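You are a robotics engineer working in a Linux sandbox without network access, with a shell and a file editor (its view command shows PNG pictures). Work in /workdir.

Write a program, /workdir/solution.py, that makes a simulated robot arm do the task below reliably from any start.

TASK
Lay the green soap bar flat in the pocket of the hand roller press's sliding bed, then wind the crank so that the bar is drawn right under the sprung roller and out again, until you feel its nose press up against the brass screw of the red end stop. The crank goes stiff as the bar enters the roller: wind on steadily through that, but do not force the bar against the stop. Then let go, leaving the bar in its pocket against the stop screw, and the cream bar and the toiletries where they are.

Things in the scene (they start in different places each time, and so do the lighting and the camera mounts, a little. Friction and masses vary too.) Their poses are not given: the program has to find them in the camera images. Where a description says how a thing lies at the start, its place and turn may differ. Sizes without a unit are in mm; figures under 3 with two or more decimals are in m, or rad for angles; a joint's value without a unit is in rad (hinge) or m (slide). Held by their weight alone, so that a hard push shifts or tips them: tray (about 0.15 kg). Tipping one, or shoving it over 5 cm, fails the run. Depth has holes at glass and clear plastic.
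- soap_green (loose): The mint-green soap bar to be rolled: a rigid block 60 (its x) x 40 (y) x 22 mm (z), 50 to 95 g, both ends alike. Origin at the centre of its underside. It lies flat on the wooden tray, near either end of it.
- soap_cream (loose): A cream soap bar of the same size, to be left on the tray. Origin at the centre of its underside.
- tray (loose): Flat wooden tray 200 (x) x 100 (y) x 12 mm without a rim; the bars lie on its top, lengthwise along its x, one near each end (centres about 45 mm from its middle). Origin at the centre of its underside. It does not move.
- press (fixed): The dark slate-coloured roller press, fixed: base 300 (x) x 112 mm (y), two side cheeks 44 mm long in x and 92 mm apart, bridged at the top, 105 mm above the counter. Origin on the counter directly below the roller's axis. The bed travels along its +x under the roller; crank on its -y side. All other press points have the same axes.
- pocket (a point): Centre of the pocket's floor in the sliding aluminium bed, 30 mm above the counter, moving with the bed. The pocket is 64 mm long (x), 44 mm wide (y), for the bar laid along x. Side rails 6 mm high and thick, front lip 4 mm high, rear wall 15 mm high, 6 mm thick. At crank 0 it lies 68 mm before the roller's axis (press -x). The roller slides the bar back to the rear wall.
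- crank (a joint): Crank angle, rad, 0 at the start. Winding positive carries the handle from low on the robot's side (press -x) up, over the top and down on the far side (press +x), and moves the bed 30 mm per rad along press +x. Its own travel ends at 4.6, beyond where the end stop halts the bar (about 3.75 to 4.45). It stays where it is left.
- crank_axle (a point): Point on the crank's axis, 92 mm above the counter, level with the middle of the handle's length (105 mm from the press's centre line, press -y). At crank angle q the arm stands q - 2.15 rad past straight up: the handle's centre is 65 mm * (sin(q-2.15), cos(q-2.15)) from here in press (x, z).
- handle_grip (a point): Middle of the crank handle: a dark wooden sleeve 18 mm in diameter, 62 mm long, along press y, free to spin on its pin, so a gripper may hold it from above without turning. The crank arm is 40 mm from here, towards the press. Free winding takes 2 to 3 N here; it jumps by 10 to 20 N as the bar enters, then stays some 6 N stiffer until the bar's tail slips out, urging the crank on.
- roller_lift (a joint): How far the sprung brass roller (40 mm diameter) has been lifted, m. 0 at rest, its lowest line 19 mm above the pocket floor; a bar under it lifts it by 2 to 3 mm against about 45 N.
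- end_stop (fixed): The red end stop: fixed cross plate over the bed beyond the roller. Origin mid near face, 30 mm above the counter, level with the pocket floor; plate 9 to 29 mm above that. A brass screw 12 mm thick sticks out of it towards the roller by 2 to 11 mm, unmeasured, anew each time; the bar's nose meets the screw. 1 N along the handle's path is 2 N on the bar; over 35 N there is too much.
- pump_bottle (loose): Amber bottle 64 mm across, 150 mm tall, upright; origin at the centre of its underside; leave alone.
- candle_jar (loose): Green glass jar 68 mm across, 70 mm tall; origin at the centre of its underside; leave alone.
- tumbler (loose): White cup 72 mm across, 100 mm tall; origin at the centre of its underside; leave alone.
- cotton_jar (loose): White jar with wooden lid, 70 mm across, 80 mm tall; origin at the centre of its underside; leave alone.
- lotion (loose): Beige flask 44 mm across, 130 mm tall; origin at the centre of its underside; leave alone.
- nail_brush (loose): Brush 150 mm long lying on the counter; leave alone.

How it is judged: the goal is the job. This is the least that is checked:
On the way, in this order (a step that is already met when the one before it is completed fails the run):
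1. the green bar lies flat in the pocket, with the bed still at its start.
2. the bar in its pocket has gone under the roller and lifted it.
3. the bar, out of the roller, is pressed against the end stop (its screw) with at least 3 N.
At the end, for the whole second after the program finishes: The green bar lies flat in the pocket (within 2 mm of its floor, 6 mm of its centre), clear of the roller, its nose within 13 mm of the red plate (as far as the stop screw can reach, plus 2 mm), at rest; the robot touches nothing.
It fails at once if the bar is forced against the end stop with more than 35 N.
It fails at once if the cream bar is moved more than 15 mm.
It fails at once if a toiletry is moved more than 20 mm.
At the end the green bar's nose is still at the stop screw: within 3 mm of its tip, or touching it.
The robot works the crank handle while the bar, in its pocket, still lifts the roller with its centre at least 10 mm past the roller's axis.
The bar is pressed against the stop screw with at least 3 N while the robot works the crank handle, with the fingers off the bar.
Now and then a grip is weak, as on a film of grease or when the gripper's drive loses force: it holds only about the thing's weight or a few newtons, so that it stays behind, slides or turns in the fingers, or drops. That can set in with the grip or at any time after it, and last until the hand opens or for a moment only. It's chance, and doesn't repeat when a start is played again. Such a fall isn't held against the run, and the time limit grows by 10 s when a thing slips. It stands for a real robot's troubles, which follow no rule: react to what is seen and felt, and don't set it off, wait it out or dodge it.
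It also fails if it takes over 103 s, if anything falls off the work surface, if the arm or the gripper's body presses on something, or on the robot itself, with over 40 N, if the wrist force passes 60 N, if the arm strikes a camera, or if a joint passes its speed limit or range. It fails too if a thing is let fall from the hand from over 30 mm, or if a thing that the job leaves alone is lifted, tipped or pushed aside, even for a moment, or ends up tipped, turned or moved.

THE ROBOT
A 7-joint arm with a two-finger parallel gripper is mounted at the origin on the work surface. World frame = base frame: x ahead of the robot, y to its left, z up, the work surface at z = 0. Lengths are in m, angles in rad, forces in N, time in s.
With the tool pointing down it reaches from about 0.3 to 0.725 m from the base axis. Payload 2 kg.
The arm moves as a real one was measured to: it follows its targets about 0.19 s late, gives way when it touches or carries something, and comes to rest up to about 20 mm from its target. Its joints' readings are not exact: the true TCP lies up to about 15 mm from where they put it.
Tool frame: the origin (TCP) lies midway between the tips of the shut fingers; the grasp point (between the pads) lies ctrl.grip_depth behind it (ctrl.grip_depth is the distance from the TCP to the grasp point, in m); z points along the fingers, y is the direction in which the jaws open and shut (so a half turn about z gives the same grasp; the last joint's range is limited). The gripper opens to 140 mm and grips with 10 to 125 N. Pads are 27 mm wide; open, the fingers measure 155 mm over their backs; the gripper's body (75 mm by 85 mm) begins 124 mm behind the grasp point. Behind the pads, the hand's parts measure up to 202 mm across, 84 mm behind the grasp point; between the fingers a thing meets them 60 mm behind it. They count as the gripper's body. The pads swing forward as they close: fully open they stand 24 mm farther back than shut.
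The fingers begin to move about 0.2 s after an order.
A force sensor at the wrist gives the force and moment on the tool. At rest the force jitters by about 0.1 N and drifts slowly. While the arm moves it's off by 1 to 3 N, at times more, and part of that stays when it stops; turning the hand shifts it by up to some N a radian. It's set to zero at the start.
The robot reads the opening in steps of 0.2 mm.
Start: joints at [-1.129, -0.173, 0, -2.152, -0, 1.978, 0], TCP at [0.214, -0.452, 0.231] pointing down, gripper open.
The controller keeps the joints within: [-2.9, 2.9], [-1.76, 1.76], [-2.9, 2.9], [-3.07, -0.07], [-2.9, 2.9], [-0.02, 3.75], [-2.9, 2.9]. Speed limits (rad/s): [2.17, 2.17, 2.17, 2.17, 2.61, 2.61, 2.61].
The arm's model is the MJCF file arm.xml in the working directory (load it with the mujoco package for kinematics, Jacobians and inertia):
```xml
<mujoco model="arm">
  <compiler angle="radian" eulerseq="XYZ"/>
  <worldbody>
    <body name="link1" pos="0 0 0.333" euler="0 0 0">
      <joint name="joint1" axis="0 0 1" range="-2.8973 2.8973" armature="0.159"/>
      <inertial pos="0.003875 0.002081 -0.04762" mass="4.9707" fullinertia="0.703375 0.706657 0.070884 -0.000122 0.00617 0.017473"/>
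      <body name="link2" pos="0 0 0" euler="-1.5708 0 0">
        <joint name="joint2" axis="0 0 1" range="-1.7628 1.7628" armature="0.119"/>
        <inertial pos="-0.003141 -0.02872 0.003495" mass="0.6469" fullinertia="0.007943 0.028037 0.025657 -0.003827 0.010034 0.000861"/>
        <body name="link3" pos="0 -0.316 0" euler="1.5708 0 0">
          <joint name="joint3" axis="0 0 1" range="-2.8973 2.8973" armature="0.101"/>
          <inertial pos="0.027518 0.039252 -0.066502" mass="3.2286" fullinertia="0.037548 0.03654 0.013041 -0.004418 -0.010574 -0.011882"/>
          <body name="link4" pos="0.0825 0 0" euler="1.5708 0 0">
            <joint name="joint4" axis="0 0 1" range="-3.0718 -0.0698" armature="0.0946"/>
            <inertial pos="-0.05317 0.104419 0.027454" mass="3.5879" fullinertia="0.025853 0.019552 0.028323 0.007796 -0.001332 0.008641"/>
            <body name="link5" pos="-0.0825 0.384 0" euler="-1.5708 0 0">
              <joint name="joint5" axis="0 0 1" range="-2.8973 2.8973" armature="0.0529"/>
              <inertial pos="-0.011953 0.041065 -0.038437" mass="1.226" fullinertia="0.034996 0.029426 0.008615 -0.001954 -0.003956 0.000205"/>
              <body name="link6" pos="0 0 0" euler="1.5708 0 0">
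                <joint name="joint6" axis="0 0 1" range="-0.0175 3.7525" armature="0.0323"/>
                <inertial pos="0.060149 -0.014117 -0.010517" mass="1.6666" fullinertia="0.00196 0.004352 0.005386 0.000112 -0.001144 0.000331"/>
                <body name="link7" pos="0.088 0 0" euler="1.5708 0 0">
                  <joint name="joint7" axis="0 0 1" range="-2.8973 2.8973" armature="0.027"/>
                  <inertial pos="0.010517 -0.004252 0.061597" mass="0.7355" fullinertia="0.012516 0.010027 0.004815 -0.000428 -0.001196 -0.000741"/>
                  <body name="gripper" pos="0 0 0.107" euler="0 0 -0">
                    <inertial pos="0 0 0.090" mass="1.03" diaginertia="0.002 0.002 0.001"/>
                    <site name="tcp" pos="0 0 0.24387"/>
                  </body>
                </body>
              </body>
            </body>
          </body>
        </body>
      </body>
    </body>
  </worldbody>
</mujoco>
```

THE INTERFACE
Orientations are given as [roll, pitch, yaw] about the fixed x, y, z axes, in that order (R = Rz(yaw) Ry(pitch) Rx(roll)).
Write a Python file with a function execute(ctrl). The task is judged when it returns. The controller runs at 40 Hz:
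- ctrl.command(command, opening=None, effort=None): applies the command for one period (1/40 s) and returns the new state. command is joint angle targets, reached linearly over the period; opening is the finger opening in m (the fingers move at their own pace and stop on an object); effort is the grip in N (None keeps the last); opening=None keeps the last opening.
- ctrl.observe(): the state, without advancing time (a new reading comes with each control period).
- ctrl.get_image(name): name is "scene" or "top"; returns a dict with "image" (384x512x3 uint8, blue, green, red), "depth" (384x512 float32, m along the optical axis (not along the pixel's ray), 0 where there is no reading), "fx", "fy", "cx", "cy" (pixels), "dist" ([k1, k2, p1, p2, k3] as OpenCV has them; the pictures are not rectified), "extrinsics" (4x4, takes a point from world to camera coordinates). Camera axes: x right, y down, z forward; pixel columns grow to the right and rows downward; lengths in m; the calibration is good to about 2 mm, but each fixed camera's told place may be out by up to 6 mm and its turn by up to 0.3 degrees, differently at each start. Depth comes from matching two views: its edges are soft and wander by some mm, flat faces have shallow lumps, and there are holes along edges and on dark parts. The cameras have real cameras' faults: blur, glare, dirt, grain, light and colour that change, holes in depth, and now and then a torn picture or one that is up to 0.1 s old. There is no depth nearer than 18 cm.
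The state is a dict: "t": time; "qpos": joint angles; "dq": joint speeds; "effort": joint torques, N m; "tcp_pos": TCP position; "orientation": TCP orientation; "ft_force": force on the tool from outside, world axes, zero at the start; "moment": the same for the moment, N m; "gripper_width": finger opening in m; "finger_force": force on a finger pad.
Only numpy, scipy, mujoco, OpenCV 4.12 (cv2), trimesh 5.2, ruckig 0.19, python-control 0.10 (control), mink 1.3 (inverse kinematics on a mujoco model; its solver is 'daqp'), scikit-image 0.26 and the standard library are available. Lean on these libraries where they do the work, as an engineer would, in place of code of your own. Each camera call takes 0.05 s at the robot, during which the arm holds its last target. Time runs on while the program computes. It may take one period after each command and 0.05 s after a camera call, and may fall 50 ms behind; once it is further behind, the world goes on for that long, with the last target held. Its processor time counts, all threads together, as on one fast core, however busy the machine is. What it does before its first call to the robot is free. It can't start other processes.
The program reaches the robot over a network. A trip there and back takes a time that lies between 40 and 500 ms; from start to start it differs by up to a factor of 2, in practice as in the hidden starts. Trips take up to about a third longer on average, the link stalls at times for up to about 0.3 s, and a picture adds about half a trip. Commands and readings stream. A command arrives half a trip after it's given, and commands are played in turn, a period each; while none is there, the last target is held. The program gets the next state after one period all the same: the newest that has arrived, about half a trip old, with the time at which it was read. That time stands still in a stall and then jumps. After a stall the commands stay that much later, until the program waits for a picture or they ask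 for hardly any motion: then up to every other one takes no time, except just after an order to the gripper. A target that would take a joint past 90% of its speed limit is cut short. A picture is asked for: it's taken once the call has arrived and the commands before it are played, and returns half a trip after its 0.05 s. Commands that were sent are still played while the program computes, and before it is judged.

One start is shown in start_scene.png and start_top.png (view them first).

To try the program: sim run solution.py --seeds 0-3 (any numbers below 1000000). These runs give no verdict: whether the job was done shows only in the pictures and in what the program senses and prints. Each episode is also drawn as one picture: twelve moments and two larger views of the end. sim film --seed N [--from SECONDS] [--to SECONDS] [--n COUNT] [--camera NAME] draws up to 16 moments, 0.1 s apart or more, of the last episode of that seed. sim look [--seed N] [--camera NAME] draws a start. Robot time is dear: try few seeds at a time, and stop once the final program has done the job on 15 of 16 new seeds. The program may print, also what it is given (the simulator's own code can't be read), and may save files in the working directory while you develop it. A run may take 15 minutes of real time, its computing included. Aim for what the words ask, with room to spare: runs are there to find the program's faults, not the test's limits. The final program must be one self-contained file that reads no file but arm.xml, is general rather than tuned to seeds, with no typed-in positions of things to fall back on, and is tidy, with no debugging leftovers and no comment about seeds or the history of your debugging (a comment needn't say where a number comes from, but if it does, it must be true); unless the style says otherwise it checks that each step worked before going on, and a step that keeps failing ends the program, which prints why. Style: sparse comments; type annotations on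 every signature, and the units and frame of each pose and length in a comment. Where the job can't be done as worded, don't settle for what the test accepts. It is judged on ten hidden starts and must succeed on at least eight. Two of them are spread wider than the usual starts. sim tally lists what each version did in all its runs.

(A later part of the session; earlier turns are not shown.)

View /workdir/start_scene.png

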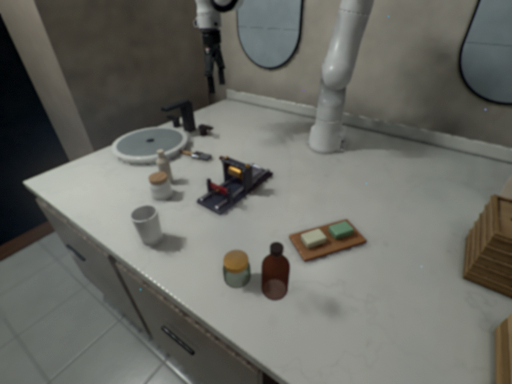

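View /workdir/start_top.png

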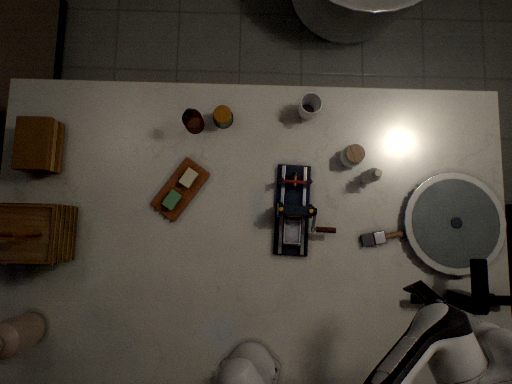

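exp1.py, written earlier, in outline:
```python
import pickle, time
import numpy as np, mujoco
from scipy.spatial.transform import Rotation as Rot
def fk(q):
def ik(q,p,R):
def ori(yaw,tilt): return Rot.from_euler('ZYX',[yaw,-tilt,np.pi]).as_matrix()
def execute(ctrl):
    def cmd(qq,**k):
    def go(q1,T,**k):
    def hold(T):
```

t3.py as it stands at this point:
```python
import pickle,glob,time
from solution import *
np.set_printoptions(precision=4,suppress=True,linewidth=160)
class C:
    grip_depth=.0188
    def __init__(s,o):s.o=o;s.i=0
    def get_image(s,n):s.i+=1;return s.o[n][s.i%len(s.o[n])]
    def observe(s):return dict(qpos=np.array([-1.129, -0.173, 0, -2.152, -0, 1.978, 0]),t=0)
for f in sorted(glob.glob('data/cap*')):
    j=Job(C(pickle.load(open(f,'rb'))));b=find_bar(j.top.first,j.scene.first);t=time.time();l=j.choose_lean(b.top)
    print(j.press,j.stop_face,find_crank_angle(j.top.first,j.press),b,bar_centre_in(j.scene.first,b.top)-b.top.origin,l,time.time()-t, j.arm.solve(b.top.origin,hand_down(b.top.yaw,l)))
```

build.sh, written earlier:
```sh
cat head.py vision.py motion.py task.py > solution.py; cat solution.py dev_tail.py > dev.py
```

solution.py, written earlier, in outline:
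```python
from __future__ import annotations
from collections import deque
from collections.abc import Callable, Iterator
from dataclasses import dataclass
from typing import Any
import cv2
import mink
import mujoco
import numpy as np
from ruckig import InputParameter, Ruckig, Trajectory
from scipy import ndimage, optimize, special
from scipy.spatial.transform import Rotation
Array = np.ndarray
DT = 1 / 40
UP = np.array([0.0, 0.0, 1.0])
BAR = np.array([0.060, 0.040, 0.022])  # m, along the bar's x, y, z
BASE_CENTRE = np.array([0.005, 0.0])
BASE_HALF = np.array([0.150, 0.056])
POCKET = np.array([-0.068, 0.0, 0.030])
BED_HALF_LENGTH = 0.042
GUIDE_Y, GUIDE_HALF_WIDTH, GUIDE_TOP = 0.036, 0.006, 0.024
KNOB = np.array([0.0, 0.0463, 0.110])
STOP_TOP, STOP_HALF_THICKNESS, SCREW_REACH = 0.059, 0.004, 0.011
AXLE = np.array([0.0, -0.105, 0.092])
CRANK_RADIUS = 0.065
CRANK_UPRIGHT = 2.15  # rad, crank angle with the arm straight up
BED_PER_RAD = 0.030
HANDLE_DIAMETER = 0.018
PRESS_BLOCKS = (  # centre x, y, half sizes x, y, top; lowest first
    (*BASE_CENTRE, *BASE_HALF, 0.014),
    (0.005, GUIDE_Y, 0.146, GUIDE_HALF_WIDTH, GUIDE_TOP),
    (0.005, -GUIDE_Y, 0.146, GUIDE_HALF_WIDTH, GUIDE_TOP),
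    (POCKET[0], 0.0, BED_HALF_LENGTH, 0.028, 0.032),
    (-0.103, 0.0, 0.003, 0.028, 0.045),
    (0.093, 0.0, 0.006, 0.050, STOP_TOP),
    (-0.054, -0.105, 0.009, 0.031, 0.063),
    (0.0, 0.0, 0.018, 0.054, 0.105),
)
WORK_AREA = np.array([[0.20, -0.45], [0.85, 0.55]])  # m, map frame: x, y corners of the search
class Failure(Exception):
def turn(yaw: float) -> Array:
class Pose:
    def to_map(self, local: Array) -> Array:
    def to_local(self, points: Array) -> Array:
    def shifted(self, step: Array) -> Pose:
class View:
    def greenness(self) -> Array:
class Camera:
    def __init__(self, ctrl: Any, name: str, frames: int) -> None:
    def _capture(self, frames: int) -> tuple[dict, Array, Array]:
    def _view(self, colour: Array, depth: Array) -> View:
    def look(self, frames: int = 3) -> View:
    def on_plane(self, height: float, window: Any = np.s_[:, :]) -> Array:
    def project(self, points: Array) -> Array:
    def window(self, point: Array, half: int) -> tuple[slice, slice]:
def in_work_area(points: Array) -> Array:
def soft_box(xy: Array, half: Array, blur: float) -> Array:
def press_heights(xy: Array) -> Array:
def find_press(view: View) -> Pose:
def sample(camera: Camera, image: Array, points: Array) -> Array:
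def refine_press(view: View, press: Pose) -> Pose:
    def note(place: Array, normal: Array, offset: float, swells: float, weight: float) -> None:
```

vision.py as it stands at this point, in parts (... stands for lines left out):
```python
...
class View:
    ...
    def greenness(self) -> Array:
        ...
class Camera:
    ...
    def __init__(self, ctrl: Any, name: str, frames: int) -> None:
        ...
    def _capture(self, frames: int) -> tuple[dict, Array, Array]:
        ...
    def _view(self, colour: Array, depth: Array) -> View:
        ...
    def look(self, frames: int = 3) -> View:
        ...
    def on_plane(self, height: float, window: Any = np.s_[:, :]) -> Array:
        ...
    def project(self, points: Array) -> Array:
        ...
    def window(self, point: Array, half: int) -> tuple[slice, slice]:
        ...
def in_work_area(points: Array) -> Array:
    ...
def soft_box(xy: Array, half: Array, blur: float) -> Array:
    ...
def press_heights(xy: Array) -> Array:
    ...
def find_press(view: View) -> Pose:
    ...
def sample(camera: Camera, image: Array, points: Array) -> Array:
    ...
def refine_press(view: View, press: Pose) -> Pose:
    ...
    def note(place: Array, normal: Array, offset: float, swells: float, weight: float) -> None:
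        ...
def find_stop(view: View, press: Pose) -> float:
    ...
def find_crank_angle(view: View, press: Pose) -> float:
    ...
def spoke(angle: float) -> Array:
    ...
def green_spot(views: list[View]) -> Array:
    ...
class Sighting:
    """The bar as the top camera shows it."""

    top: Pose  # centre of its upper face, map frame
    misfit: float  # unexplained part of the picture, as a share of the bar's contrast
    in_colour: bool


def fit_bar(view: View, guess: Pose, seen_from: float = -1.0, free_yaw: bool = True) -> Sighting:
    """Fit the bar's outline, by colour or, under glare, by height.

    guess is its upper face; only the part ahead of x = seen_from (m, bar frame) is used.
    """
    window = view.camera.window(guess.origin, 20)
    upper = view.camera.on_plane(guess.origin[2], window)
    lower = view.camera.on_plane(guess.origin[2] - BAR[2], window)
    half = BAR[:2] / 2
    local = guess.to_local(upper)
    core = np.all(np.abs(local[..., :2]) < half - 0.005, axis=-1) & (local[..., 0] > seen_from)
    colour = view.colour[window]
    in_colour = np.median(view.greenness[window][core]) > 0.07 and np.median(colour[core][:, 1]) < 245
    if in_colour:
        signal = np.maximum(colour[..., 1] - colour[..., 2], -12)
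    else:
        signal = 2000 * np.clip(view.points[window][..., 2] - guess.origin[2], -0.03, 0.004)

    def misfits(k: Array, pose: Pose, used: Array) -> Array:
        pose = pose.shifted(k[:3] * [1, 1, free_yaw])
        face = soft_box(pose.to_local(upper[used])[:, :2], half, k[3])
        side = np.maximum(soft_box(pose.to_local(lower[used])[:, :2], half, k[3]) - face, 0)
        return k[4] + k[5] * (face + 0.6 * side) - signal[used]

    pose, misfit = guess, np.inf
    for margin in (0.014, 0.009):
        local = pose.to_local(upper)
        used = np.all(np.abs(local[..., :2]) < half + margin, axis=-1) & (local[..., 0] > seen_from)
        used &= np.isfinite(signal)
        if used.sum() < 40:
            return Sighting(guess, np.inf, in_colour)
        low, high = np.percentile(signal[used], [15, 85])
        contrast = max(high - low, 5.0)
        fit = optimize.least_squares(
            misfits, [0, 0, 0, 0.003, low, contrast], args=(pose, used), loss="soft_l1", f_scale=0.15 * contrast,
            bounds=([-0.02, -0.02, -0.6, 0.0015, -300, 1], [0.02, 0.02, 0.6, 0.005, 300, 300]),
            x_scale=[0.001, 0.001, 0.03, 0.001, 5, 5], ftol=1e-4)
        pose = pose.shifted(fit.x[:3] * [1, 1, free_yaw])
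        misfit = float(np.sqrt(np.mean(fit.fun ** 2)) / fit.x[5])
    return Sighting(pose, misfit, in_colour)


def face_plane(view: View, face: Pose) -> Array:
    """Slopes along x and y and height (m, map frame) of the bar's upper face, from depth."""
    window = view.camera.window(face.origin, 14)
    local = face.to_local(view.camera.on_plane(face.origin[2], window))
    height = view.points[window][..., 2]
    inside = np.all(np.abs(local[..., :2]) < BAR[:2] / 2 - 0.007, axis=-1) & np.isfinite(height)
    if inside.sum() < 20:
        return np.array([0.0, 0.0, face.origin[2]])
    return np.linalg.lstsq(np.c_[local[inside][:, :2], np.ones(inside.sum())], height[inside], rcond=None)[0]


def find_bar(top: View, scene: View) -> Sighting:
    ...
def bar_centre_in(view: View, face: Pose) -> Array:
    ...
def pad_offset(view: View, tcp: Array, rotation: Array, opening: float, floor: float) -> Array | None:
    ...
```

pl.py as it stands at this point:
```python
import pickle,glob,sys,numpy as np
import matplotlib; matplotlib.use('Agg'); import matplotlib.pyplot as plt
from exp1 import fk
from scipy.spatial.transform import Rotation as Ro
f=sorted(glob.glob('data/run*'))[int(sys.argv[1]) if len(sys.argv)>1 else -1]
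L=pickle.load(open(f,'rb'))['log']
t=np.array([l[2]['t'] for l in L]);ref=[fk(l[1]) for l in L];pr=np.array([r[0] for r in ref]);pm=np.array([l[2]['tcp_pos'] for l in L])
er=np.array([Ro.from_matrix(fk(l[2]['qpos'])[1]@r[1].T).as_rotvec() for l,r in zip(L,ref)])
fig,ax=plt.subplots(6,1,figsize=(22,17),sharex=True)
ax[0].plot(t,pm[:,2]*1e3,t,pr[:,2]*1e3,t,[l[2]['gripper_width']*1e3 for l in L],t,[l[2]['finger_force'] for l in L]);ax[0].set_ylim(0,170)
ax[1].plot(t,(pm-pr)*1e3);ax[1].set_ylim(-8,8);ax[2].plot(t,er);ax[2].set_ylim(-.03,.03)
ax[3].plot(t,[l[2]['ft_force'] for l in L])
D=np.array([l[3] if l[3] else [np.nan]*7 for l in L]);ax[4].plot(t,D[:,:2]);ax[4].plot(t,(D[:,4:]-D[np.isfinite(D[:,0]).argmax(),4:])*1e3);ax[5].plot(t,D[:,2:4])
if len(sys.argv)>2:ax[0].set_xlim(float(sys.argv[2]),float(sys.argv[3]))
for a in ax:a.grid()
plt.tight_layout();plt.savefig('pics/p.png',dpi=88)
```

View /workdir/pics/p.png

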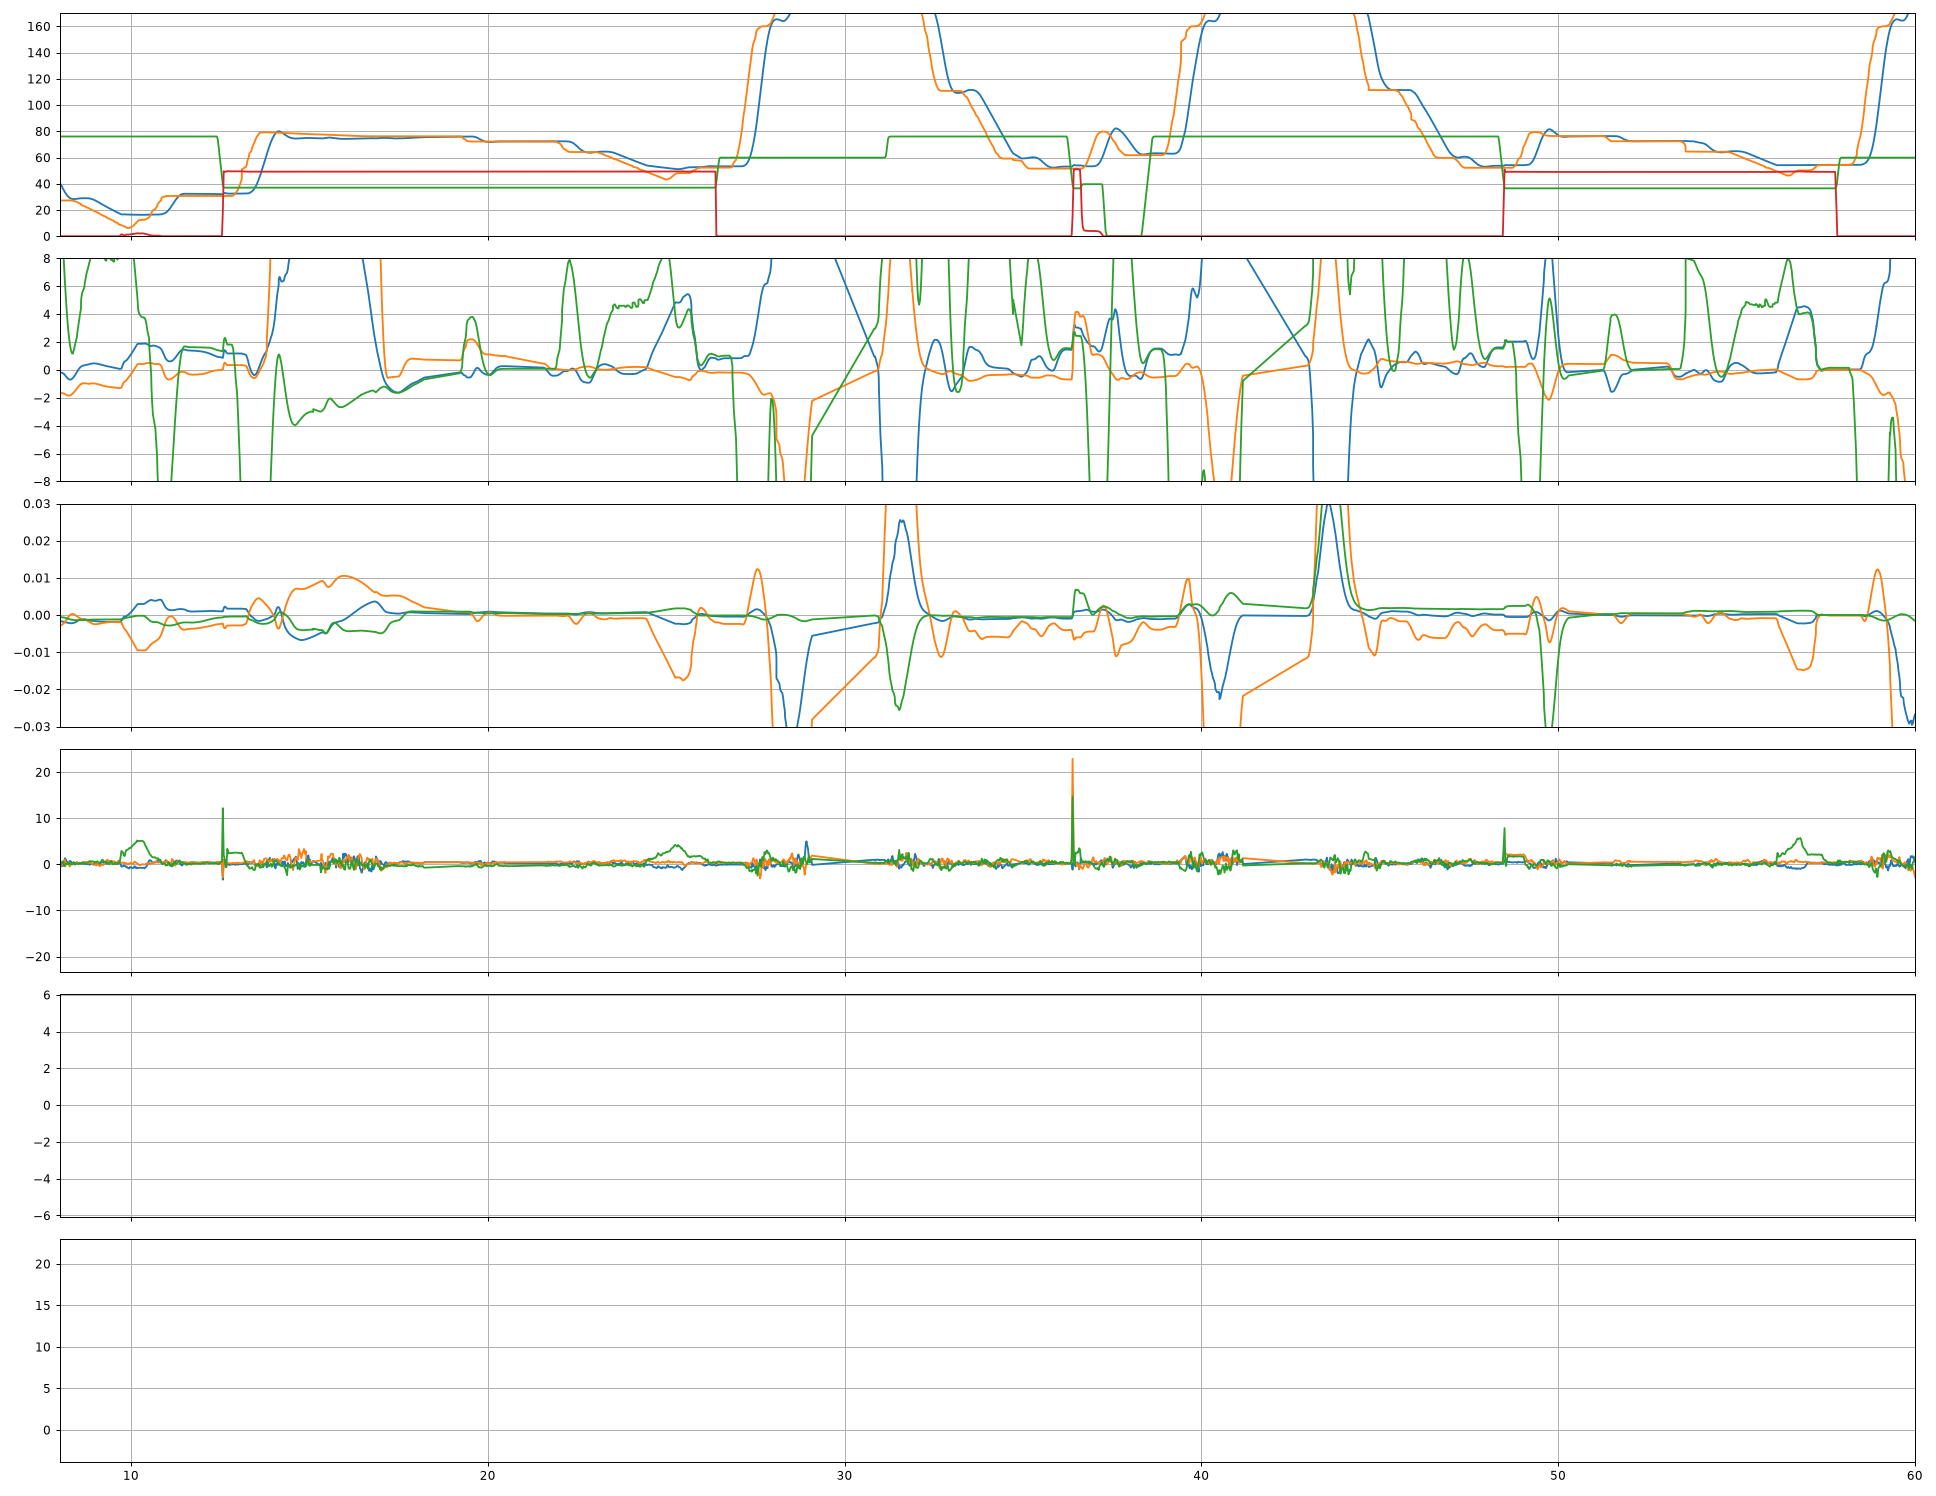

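```bash
cd /workdir; sed -i 's/guess.origin\[2\], -0.03, 0.004)/guess.origin[2], -0.046, 0.004)/' vision.py; sh build.sh; cat > t4.py <<'E'
import pickle,glob,sys
import solution as S
from solution import *
from exp1 import fk
np.set_printoptions(precision=1,suppress=True,linewidth=160)
for f in sorted(glob.glob('data/run*')):
    R=pickle.load(open(f,'rb'));I=[i for i in R['ims'] if i[0]=='top']
    class C:
        def __init__(s,l):s.l=list(l)
        def get_image(s,n):s.s=s.l[0][1];return s.l.pop(0)[2]
    top=Camera(C(I),'top',3);p=find_press(top.first);print(f)
    while len(top.ctrl.l)>3:
        v=top.look();s=top.ctrl.s;inh=s['tcp_pos'][2]<.1
        g=Pose(p.to_map(POCKET+[0,0,.044 if inh else .022]),p.yaw)
        out=[]
        g=fit_bar(v,g,0.,False).top if inh else g
        vd=View(v.camera,v.colour*0,v.points)
        for vv,sf,fy in(((v,.01,False),(v,-.012,True),(vd,.01,False),(vd,-.012,False)) if inh else ((v,-1,True),(vd,-1,True))):
            b=fit_bar(vv,g,sf,fy);out.append(f"{(p.to_local(b.top.origin)-POCKET)[:2]*1e3} {b.top.yaw-p.yaw:+.3f} m{b.misfit:.2f}")
        l=g.to_local(v.points);k=(abs(l[...,1])<.009)&(l[...,0]<.022)&(l[...,0]>-.005)&(abs(l[...,2])<.02)
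        Rm=fk(s['qpos'])[1]
        print(inh,*out,'z-tcp %.1f'%((np.median(v.points[k][:,2])-s['tcp_pos'][2])*1e3) if inh else '',sep=' | ')
    D=np.array([l[3] for l in R['log'] if l[3]]);print('  load',[f"{a}:{np.nanmax(np.r_[np.nan,D[(D[:,0]>a)&(D[:,0]<a+.1),3]]):.1f}" for a in(.4,2.2,2.8,3.,3.1,3.2,3.3,3.4,3.5,3.6,3.7)],D[:,3].max(),D[:,2].max(),D[-1,1]-D[-1,0])
    W=np.array([l[2]['gripper_width'] for l in R['log']]);Z=np.array([l[2]['tcp_pos'][2] for l in R['log']])
    print('  release z',Z[1:][(W[:-1]<.039)&(W[:-1]>.03)&(W[1:]>=.039)]*1e3)
E
python t4.py 2>/dev/null
```

```text
data/run_1799224569.48.pkl
True | [1.4 9.4] +0.000 m0.14 | [1.6 8.5] +0.056 m0.19 | [1.4 6.3] +0.000 m0.10 | [0.8 6.4] +0.000 m0.24 | z-tcp -1.7
True | [-1.5 -0.2] +0.000 m0.13 | [-1.3 -0.2] +0.003 m0.17 | [-0.7 -2.3] +0.000 m0.12 | [-1.3 -2.7] +0.000 m0.25 | z-tcp -0.8
False | [-0.1  0.4] +0.024 m0.18 | [-0.8 -1.3] +0.004 m0.18 | 
  load ['0.4:4.5', '2.2:9.5', '2.8:8.6', '3.0:8.4', '3.1:7.6', '3.2:7.6', '3.3:6.4', '3.4:4.3', '3.5:0.8', '3.6:2.1', '3.7:2.6'] 22.083211294524652 12.375 0.29219633810276946
  release z [52.8 59.6]
data/run_1799224767.11.pkl
True | [0.  2.2] +0.000 m0.05 | [-0.1  1.7] +0.015 m0.13 | [0.  2.2] +0.000 m0.05 | [-0.1  1.7] +0.000 m0.13 | z-tcp 0.1
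True | [0.5 0.8] +0.000 m0.07 | [ 0.4 -0.5] +0.061 m0.13 | [0.5 0.8] +0.000 m0.07 | [ 0.3 -0.2] +0.000 m0.15 | z-tcp 1.0
False | [ 7.4 -1.5] +0.045 m0.17 | [ 7.4 -1.5] +0.045 m0.17 | 
False | [ 6.1 -0.3] -0.035 m0.14 | [ 6.1 -0.3] -0.035 m0.14 | 
True | [-0.5  0.7] +0.000 m0.05 | [-0.7  0.2] +0.021 m0.13 | [-0.5  0.7] +0.000 m0.05 | [-0.6  0.4] +0.000 m0.13 | z-tcp -1.5
True | [ 0.4 -0.4] +0.000 m0.06 | [ 0.4 -0.7] +0.007 m0.13 | [ 0.4 -0.4] +0.000 m0.06 | [ 0.4 -0.9] +0.000 m0.14 | z-tcp -0.3
False | [ 5.3 -0.9] -0.005 m0.14 | [ 5.3 -0.9] -0.005 m0.14 | 
True | [-1.4 -0.2] +0.000 m0.06 | [-1.5 -1. ] +0.039 m0.15 | [-1.4 -0.2] +0.000 m0.06 | [-1.6 -0.6] +0.000 m0.16 | z-tcp -0.7
True | [1.5 0.5] +0.000 m0.07 | [ 1.4 -0.1] +0.038 m0.15 | [1.5 0.5] +0.000 m0.07 | [1.5 0.3] +0.000 m0.17 | z-tcp 0.6
False | [ 1.1 -1.5] -0.016 m0.15 | [ 1.1 -1.5] -0.016 m0.15 | 
  load ['0.4:4.5', '2.2:8.8', '2.8:8.3', '3.0:7.9', '3.1:7.7', '3.2:7.1', '3.3:5.6', '3.4:2.9', '3.5:-0.2', '3.6:1.9', '3.7:2.2'] 21.772668273178287 12.75 0.22394539356179877
  release z [53.3 53.6 62.8 54.4 72.6 57.4 72.2]
data/run_1799224856.13.pkl
True | [-0.5  2.7] +0.000 m0.24 | [-0.6  3.9] -0.042 m0.25 | [2.2 0.4] +0.000 m0.07 | [1.9 1.6] +0.000 m0.14 | z-tcp 0.6
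True | [-1.7  0.4] +0.000 m0.28 | [-1.8  1.7] -0.046 m0.30 | [ 0.8 -0.2] +0.000 m0.09 | [0.5 0.7] +0.000 m0.13 | z-tcp 0.7
True | [-0.3  0.1] +0.000 m0.27 | [-0.2  2.1] -0.092 m0.30 | [ 1.6 -0.7] +0.000 m0.09 | [ 1.3 -0.2] +0.000 m0.14 | z-tcp 0.3
False | [1.5 1.8] -0.032 m0.28 | [2.2 0.9] -0.075 m0.19 | 
  load ['0.4:4.9', '2.2:9.1', '2.8:8.8', '3.0:8.7', '3.1:8.0', '3.2:7.5', '3.3:6.4', '3.4:3.7', '3.5:1.4', '3.6:1.6', '3.7:1.8'] 22.51014826572571 16.125 0.24750144378067418
  release z [52.1 73.1]
data/run_1799224941.43.pkl
True | [-3.5 -0.7] +0.000 m0.12 | [-3.  -0.5] -0.027 m0.25 | [-3.  -2.2] +0.000 m0.06 | [-3.3 -1.8] +0.000 m0.20 | z-tcp -0.3
True | [-1.1 -0.2] +0.000 m0.13 | [-0.5  0. ] -0.026 m0.25 | [ 0.6 -0.7] +0.000 m0.07 | [ 0.1 -0.2] +0.000 m0.18 | z-tcp 1.6
False | [0.4 0.4] -0.052 m0.15 | [0.1 0.2] -0.113 m0.18 | 
  load ['0.4:4.2', '2.2:9.1', '2.8:8.6', '3.0:7.7', '3.1:7.6', '3.2:7.2', '3.3:6.4', '3.4:4.1', '3.5:0.6', '3.6:1.8', '3.7:1.9'] 22.237489619010788 14.625 0.23898204462238315
  release z [51.5 54.7]
data/run_1799225014.48.pkl
True | [ 5.3 11.1] +0.000 m0.11 | [ 5.4 11.3] -0.002 m0.16 | [ 5.5 13.2] +0.000 m0.11 | [ 5.1 12.6] +0.000 m0.20 | z-tcp 1.6
True | [-0.4 -0.8] +0.000 m0.10 | [-0.3 -0.6] -0.008 m0.14 | [-2.6  2. ] +0.000 m0.07 | [-3.4  1.7] +0.000 m0.20 | z-tcp 1.6
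False | [-1.4  0.3] -0.003 m0.19 | [-2.5  1.8] -0.010 m0.14 | 
  load ['0.4:4.5', '2.2:8.3', '2.8:7.8', '3.0:7.4', '3.1:7.1', '3.2:6.6', '3.3:5.8', '3.4:3.3', '3.5:0.2', '3.6:2.1', '3.7:2.2'] 20.96598754926994 12.75 0.30444628787340644
  release z [52.2 54.1]
```

```bash
cd /workdir; python - <<'E'
v=open('vision.py').read()
a=v.index('def fit_bar');b=v.index('def face_plane')
v=v[:a]+'''def fit_bar(view: View, guess: Pose) -> Sighting:
    """Fit the bar's outline, by colour or, under glare, by height; guess is its upper face."""
    window = view.camera.window(guess.origin, 20)
    upper = view.camera.on_plane(guess.origin[2], window)
    lower = view.camera.on_plane(guess.origin[2] - BAR[2], window)
    relief = view.points[window][..., 2] - guess.origin[2]
    colour = view.colour[window]
    half = BAR[:2] / 2
    in_sight = ~ndimage.binary_dilation(relief > 0.016)

    def within(pose: Pose, margin: float) -> Array:
        return in_sight & np.all(np.abs(pose.to_local(upper)[..., :2]) < half + margin, axis=-1)

    core = within(guess, -0.005)
    if core.sum() < 15:
        return Sighting(guess, np.inf, False)
    in_colour = np.percentile(view.greenness[window][core], 40) > 0.08 and np.median(colour[core][:, 1]) < 245
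    if in_colour:
        signal = ndimage.gaussian_filter(colour[..., 1] - colour[..., 2], 0.6)
    else:
        signal = 1000 * np.clip(relief + 0.046, 0.0, 0.052)
        in_sight &= np.isfinite(signal)

    def misfits(k: Array, pose: Pose, used: Array, shade: Array) -> Array:
        pose = pose.shifted(k)
        face = soft_box(pose.to_local(upper[used])[:, :2], half, k[3])
        side = np.maximum(soft_box(pose.to_local(lower[used])[:, :2], half, k[3]) - face, 0)
        return k[4] + (k[5] + shade[used]) * (face + 0.6 * side) - signal[used]

    pose, shade = guess, np.zeros(signal.shape)
    for margin in (0.015, 0.008):
        used, core = within(pose, margin), within(pose, -0.006)
        if core.sum() < 10:
            return Sighting(guess, np.inf, in_colour)
        low, high = np.percentile(signal[used], [15, 85])
        contrast = max(high - low, 5.0)
        if in_colour and pose is not guess:  # follow shadows across the face
            uneven = np.where(core, signal - signal[core].mean(), 0.0)
            shade = ndimage.gaussian_filter(uneven, 2) / (ndimage.gaussian_filter(1.0 * core, 2) + 1e-3)
        fit = optimize.least_squares(
            misfits, [0, 0, 0, 0.003, low, contrast], args=(pose, used, shade), loss="soft_l1", f_scale=0.15 * contrast,
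            bounds=([-0.02, -0.02, -0.6, 0.0015, -300, 1], [0.02, 0.02, 0.6, 0.005, 300, 300]),
            x_scale=[0.001, 0.001, 0.03, 0.001, 5, 5], ftol=1e-4)
        pose = pose.shifted(fit.x)
    return Sighting(pose, float(np.sqrt(np.mean(fit.fun ** 2)) / fit.x[5]), in_colour)


'''+v[b:]
v=v.replace("""axis=-1) & np.isfinite(height)
    if inside.sum() < 20:""","""axis=-1)
    inside &= np.abs(height - face.origin[2]) < 0.018
    if inside.sum() < 20:""")
open('vision.py','w').write(v)
t=open('t4.py').read()
t=t.replace("fit_bar(v,g,0.,False)","fit_bar(v,g)").replace("fit_bar(vv,g,sf,fy)","fit_bar(vv,g)").replace("((v,.01,False),(v,-.012,True),(vd,.01,False),(vd,-.012,False)) if inh else ((v,-1,True),(vd,-1,True))","((v,0,0),(vd,0,0))")
t=t.replace("print(inh,*out,","print(inh,*out,face_plane(v,g)*[100,100,1e3]-[0,0,s['tcp_pos'][2]*1e3*inh],")
t=t[:t.index("    D=np.array")]
open('t4.py','w').write(t)
E
sh build.sh; python t4.py; python t3.py
```

```text
data/run_1799224569.48.pkl
True | [1.2 8.9] +0.041 m0.11 | [0.9 4.9] +0.084 m0.19 | [-10.1  15.   -0.6] | z-tcp -1.7
True | [-1.6 -0.1] -0.012 m0.12 | [-1.1 -3.8] +0.084 m0.21 | [-10.9  18.2   0.2] | z-tcp -0.7
False | [-0.1  0.5] +0.009 m0.12 | [-0.7 -1.3] +0.007 m0.17 | [-6.3  6.9 50.7] | 
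data/run_1799224767.11.pkl
True | [2.2 1.3] +0.046 m0.13 | [0.1 1.1] +0.062 m0.13 | [-1.1 11.4  0.3] | z-tcp 0.1
True | [ 0.7 -1.3] +0.123 m0.15 | [ 0.7 -1.3] +0.123 m0.15 | [-2.6  3.1  0.7] | z-tcp 1.0
False | [ 7.4 -1.5] +0.050 m0.16 | [ 7.4 -1.5] +0.050 m0.16 | [22.5  3.5 51.4] | 
False | [ 6.1 -0.3] -0.035 m0.13 | [ 6.1 -0.3] -0.035 m0.13 | [16.2  5.1 52.5] | 
True | [-1.  -0.2] +0.051 m0.15 | [-1.  -0.2] +0.051 m0.15 | [ 4.5  4.5 -1.7] | z-tcp -1.5
True | [ 0.4 -1.7] +0.068 m0.14 | [ 0.4 -1.7] +0.068 m0.14 | [ 7.1  4.  -0.8] | z-tcp -0.4
False | [ 5.3 -0.9] -0.005 m0.14 | [ 5.3 -0.9] -0.005 m0.14 | [19.6 -6.3 52.2] | 
True | [-1.6 -1.3] +0.056 m0.13 | [-1.6 -1.3] +0.056 m0.13 | [13.6  5.6 -1.4] | z-tcp -0.7
True | [-10.4  -0.8] +0.083 m0.16 | [ 1.6 -0.8] +0.088 m0.13 | [16.9 18.  -2.3] | z-tcp -0.5
False | [ 1.1 -1.5] -0.017 m0.15 | [ 1.1 -1.5] -0.017 m0.15 | [ 5.7 -2.2 51.2] | 
data/run_1799224856.13.pkl
True | [-0.2  4.7] -0.082 m0.20 | [-0.3  2.9] -0.094 m0.17 | [1.2 2.  0.2] | z-tcp 0.5
True | [-0.1  2. ] -0.115 m0.18 | [-0.4  0.8] -0.025 m0.17 | [-3.4 16.6  1. ] | z-tcp 0.7
True | [0.8 1.9] -0.103 m0.20 | [ 0.5 -1. ] +0.054 m0.15 | [-2.   5.3  0.8] | z-tcp 0.3
False | [1.6 1.8] -0.083 m0.18 | [2.3 0.9] -0.074 m0.18 | [ 0.2  2.  53.2] | 
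data/run_1799224941.43.pkl
True | [-3.2 -0.9] +0.008 m0.12 | [-3.1 -0.6] -0.091 m0.12 | [ 2.5 -2.1  0.1] | z-tcp -0.3
True | [-0.7  0. ] -0.022 m0.13 | [-0.6  1.2] -0.118 m0.15 | [-0.2 -3.5  0.5] | z-tcp 1.6
False | [0.6 0.5] -0.053 m0.11 | [-0.   0.3] -0.115 m0.17 | [  6.  -12.7  52.3] | 
data/run_1799225014.48.pkl
True | [ 5.4 11.6] -0.017 m0.07 | [ 4.7 12.6] -0.025 m0.14 | [-7.6 13.8  1.5] | z-tcp 1.6
True | [-0.  -0.4] -0.027 m0.07 | [-3.7  1.3] +0.024 m0.16 | [-6.5 10.9  1.2] | z-tcp 1.2
False | [-1.2  0.2] -0.009 m0.13 | [-2.5  1.8] -0.008 m0.14 | [-1.   6.  52.5] | 
Pose(origin=array([0.4996, 0.0246, 0.    ]), yaw=np.float64(-0.19694939657343802)) 0.09247928286628523 0.0 Sighting(top=Pose(origin=array([0.4798, 0.4043, 0.0333]), yaw=np.float64(0.6528062642892443)), misfit=0.04323664987381012, in_colour=np.True_) [-0.0214 -0.0028  0.    ] 0.36000000000000004 0.029007673263549805 [ 0.6965  0.2424 -0.     -2.367  -0.0895  2.9685  0.1291]
Pose(origin=array([ 0.6189, -0.0498,  0.    ]), yaw=np.float64(0.1811321229602305)) 0.08599896226112623 0.04 Sighting(top=Pose(origin=array([0.4842, 0.2168, 0.0335]), yaw=np.float64(-0.04788894273920662)), misfit=0.03964038562219732, in_colour=np.True_) [ 0.0089 -0.0092  0.    ] 0.4 0.023755550384521484 [ 0.4069  0.0408  0.     -2.6005 -0.9034  2.922   1.3147]
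Pose(origin=array([ 0.4746, -0.0845,  0.    ]), yaw=np.float64(-0.18568402512360652)) 0.0865046509753612 0.0 Sighting(top=Pose(origin=array([0.4505, 0.3189, 0.033 ]), yaw=np.float64(-0.17929381746737807)), misfit=0.04193212059146607, in_colour=np.True_) [-0.0004 -0.0039  0.    ] 0.2800000000000001 0.0325312614440918 [ 0.6816  0.1353 -0.     -2.4105 -0.4929  2.6827  1.29  ]
Pose(origin=array([0.5783, 0.0076, 0.    ]), yaw=np.float64(-0.09721285939457856)) 0.08531674301640071 0.0 Sighting(top=Pose(origin=array([0.4858, 0.2736, 0.0339]), yaw=np.float64(-0.2196266565699343)), misfit=0.0705081262163487, in_colour=np.True_) [-0.0122 -0.0008  0.    ] 0.4 0.023280620574951172 [ 0.5832  0.1245  0.     -2.4531 -0.8155  2.7467  1.5372]
Pose(origin=array([0.6065, 0.0509, 0.    ]), yaw=np.float64(-0.061192013273092254)) 0.08977150236023633 0.0 Sighting(top=Pose(origin=array([0.4263, 0.2443, 0.0325]), yaw=np.float64(-0.14324813280260038)), misfit=0.05093885534652164, in_colour=np.True_) [0.0022 0.0096 0.    ] 0.4 0.03172469139099121 [ 0.5646 -0.0339  0.     -2.6692 -0.9325  2.8208  1.5747]
```

```bash
cd /workdir; cat > t5.py <<'E'
import pickle,glob,sys
from solution import *
import matplotlib; matplotlib.use('Agg'); import matplotlib.pyplot as plt
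fig,ax=plt.subplots(4,6,figsize=(22,16))
for r,k in enumerate((0,2,3,4)):
    R=pickle.load(open(sorted(glob.glob('data/run*'))[k],'rb'));I=[i for i in R['ims'] if i[0]=='top']
    class C:
        def __init__(s,l):s.l=list(l)
        def get_image(s,n):return s.l.pop(0)[2]
    top=Camera(C(I[:3]+I[-9:-3]),'top',3);p=find_press(top.first)
    for c,z in enumerate((.042,.022)):
        v=top.look();g=Pose(p.to_map(POCKET+[0,0,z]),p.yaw);b=fit_bar(v,g).top;w=top.window(g.origin,15)
        for j,im in enumerate((v.colour.clip(0,255).astype('u1')[...,::-1],v.colour[...,1]-v.colour[...,2],v.points[...,2].clip(0.02,.12))):
            a=ax[r,3*c+j];a.imshow(im[w])
            for P,col in((g,'w'),(b,'r')):
                px=top.project(P.to_map(np.array([[1,1,0],[1,-1,0],[-1,-1,0],[-1,1,0],[1,1,0]])*BAR/2))-[w[1].start,w[0].start];a.plot(*px.T,col,lw=1)
plt.tight_layout();plt.savefig('pics/p.png',dpi=85)
E
python t5.py
```

View /workdir/pics/p.png

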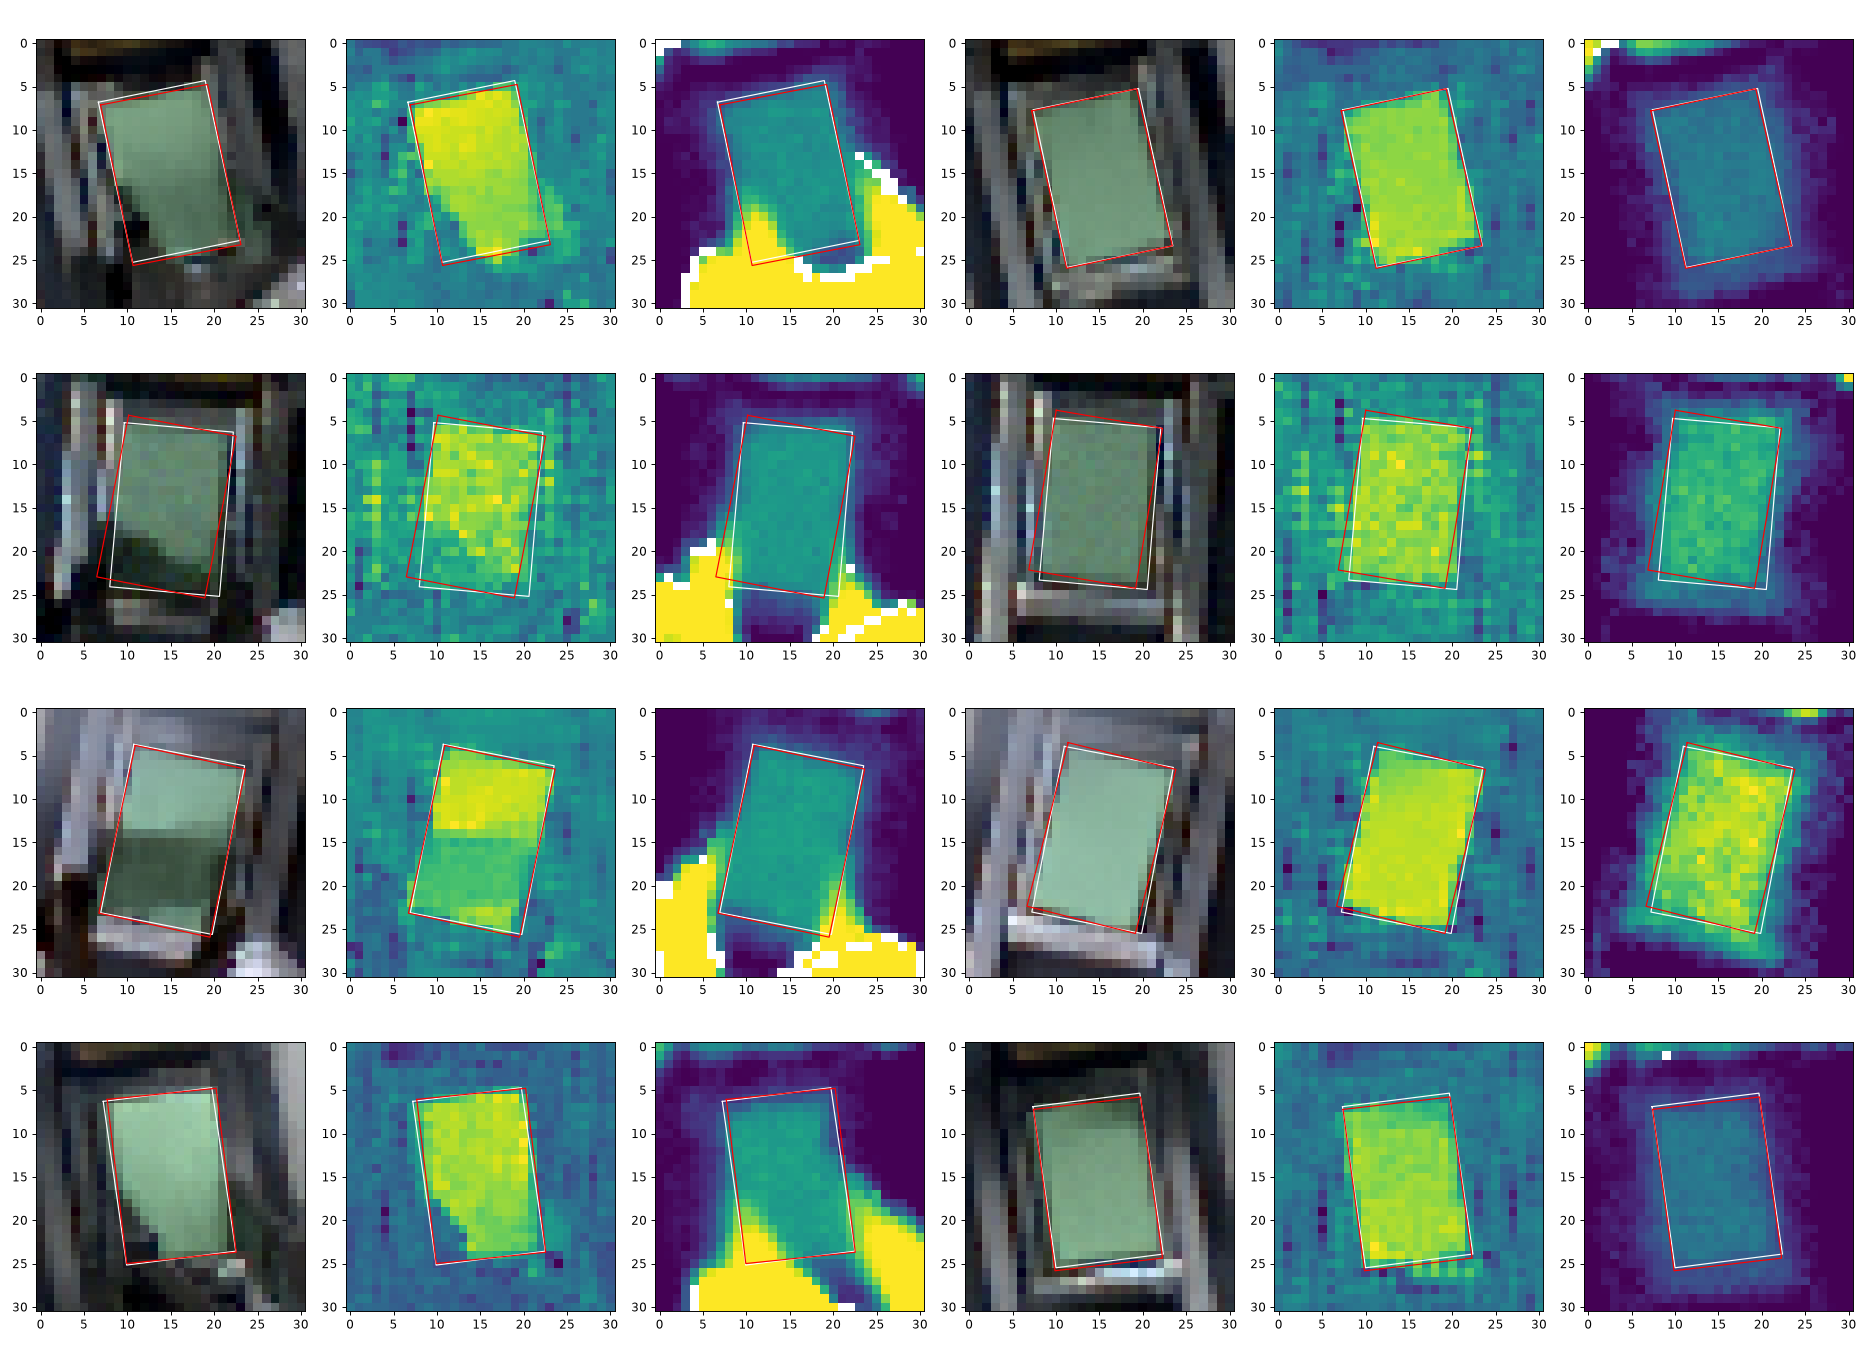

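```bash
cd /workdir; sed -i 's/ndimage.gaussian_filter(colour\[..., 1\] - colour\[..., 2\], 0.6)/ndimage.gaussian_filter(colour @ [-0.5, 1.0, -0.5], 0.6)  # the mix cancels colour fringes/' vision.py; sh build.sh; python t4.py | cut -c1-75;
```

```text
data/run_1799224569.48.pkl
True | [1.2 9. ] +0.025 m0.07 | [0.9 4.9] +0.084 m0.19 | [-10.4  14.1  -0.6
True | [-1.3 -0.1] -0.007 m0.09 | [-1.1 -3.8] +0.084 m0.21 | [-10.8  18.2  
False | [0.4 0.4] +0.044 m0.07 | [-0.7 -1.3] +0.007 m0.17 | [-6.3  6.9 50.7
data/run_1799224767.11.pkl
True | [1.5 0.5] +0.084 m0.11 | [0.1 1.1] +0.062 m0.13 | [ 0.7 12.9  0.2] |
True | [ 0.7 -1.3] +0.123 m0.15 | [ 0.7 -1.3] +0.123 m0.15 | [-2.6  3.1  0.
False | [ 7.4 -1.5] +0.050 m0.16 | [ 7.4 -1.5] +0.050 m0.16 | [22.5  3.5 51
False | [ 6.1 -0.3] -0.035 m0.13 | [ 6.1 -0.3] -0.035 m0.13 | [16.2  5.1 52
True | [-1.  -0.2] +0.051 m0.15 | [-1.  -0.2] +0.051 m0.15 | [ 4.5  4.5 -1.
True | [ 0.4 -1.7] +0.068 m0.14 | [ 0.4 -1.7] +0.068 m0.14 | [ 7.1  4.  -0.
False | [ 5.3 -0.9] -0.005 m0.14 | [ 5.3 -0.9] -0.005 m0.14 | [19.6 -6.3 52
True | [-1.6 -1.3] +0.056 m0.13 | [-1.6 -1.3] +0.056 m0.13 | [13.6  5.6 -1.
True | [-9.7 -0.7] +0.064 m0.12 | [ 1.6 -0.8] +0.088 m0.13 | [16.4 18.7 -2.
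False | [ 1.1 -1.5] -0.017 m0.15 | [ 1.1 -1.5] -0.017 m0.15 | [ 5.7 -2.2 51
data/run_1799224856.13.pkl
True | [-0.7  4. ] -0.024 m0.12 | [-0.3  2.9] -0.094 m0.17 | [1.1 2.2 0.1] 
True | [-1.2  1.7] +0.011 m0.14 | [-0.4  0.8] -0.025 m0.17 | [-2.8 12.7  0.
True | [0.2 1.4] -0.001 m0.14 | [ 0.5 -1. ] +0.054 m0.15 | [0.9 3.2 0.5] | 
False | [1.6 1.3] +0.030 m0.11 | [2.3 0.9] -0.074 m0.18 | [ 0.2  2.  53.2] 
data/run_1799224941.43.pkl
True | [-3.3 -1.1] -0.026 m0.07 | [-3.1 -0.6] -0.091 m0.12 | [ 2.6 -1.8  0.
True | [-0.8 -0.4] -0.044 m0.08 | [-0.6  1.2] -0.118 m0.15 | [-0.4 -3.   0.
False | [0.3 0. ] -0.061 m0.06 | [-0.   0.3] -0.115 m0.17 | [  6.  -12.7  5
data/run_1799225014.48.pkl
True | [ 5.7 11.4] -0.013 m0.06 | [ 4.7 12.6] -0.025 m0.14 | [-7.7 14.4  1.
True | [-0.3 -0.6] -0.023 m0.07 | [-3.7  1.3] +0.024 m0.16 | [-5.7 12.9  1.
False | [ 0.1 -0. ] +0.007 m0.08 | [-2.5  1.8] -0.008 m0.14 | [-1.   6.  52
```

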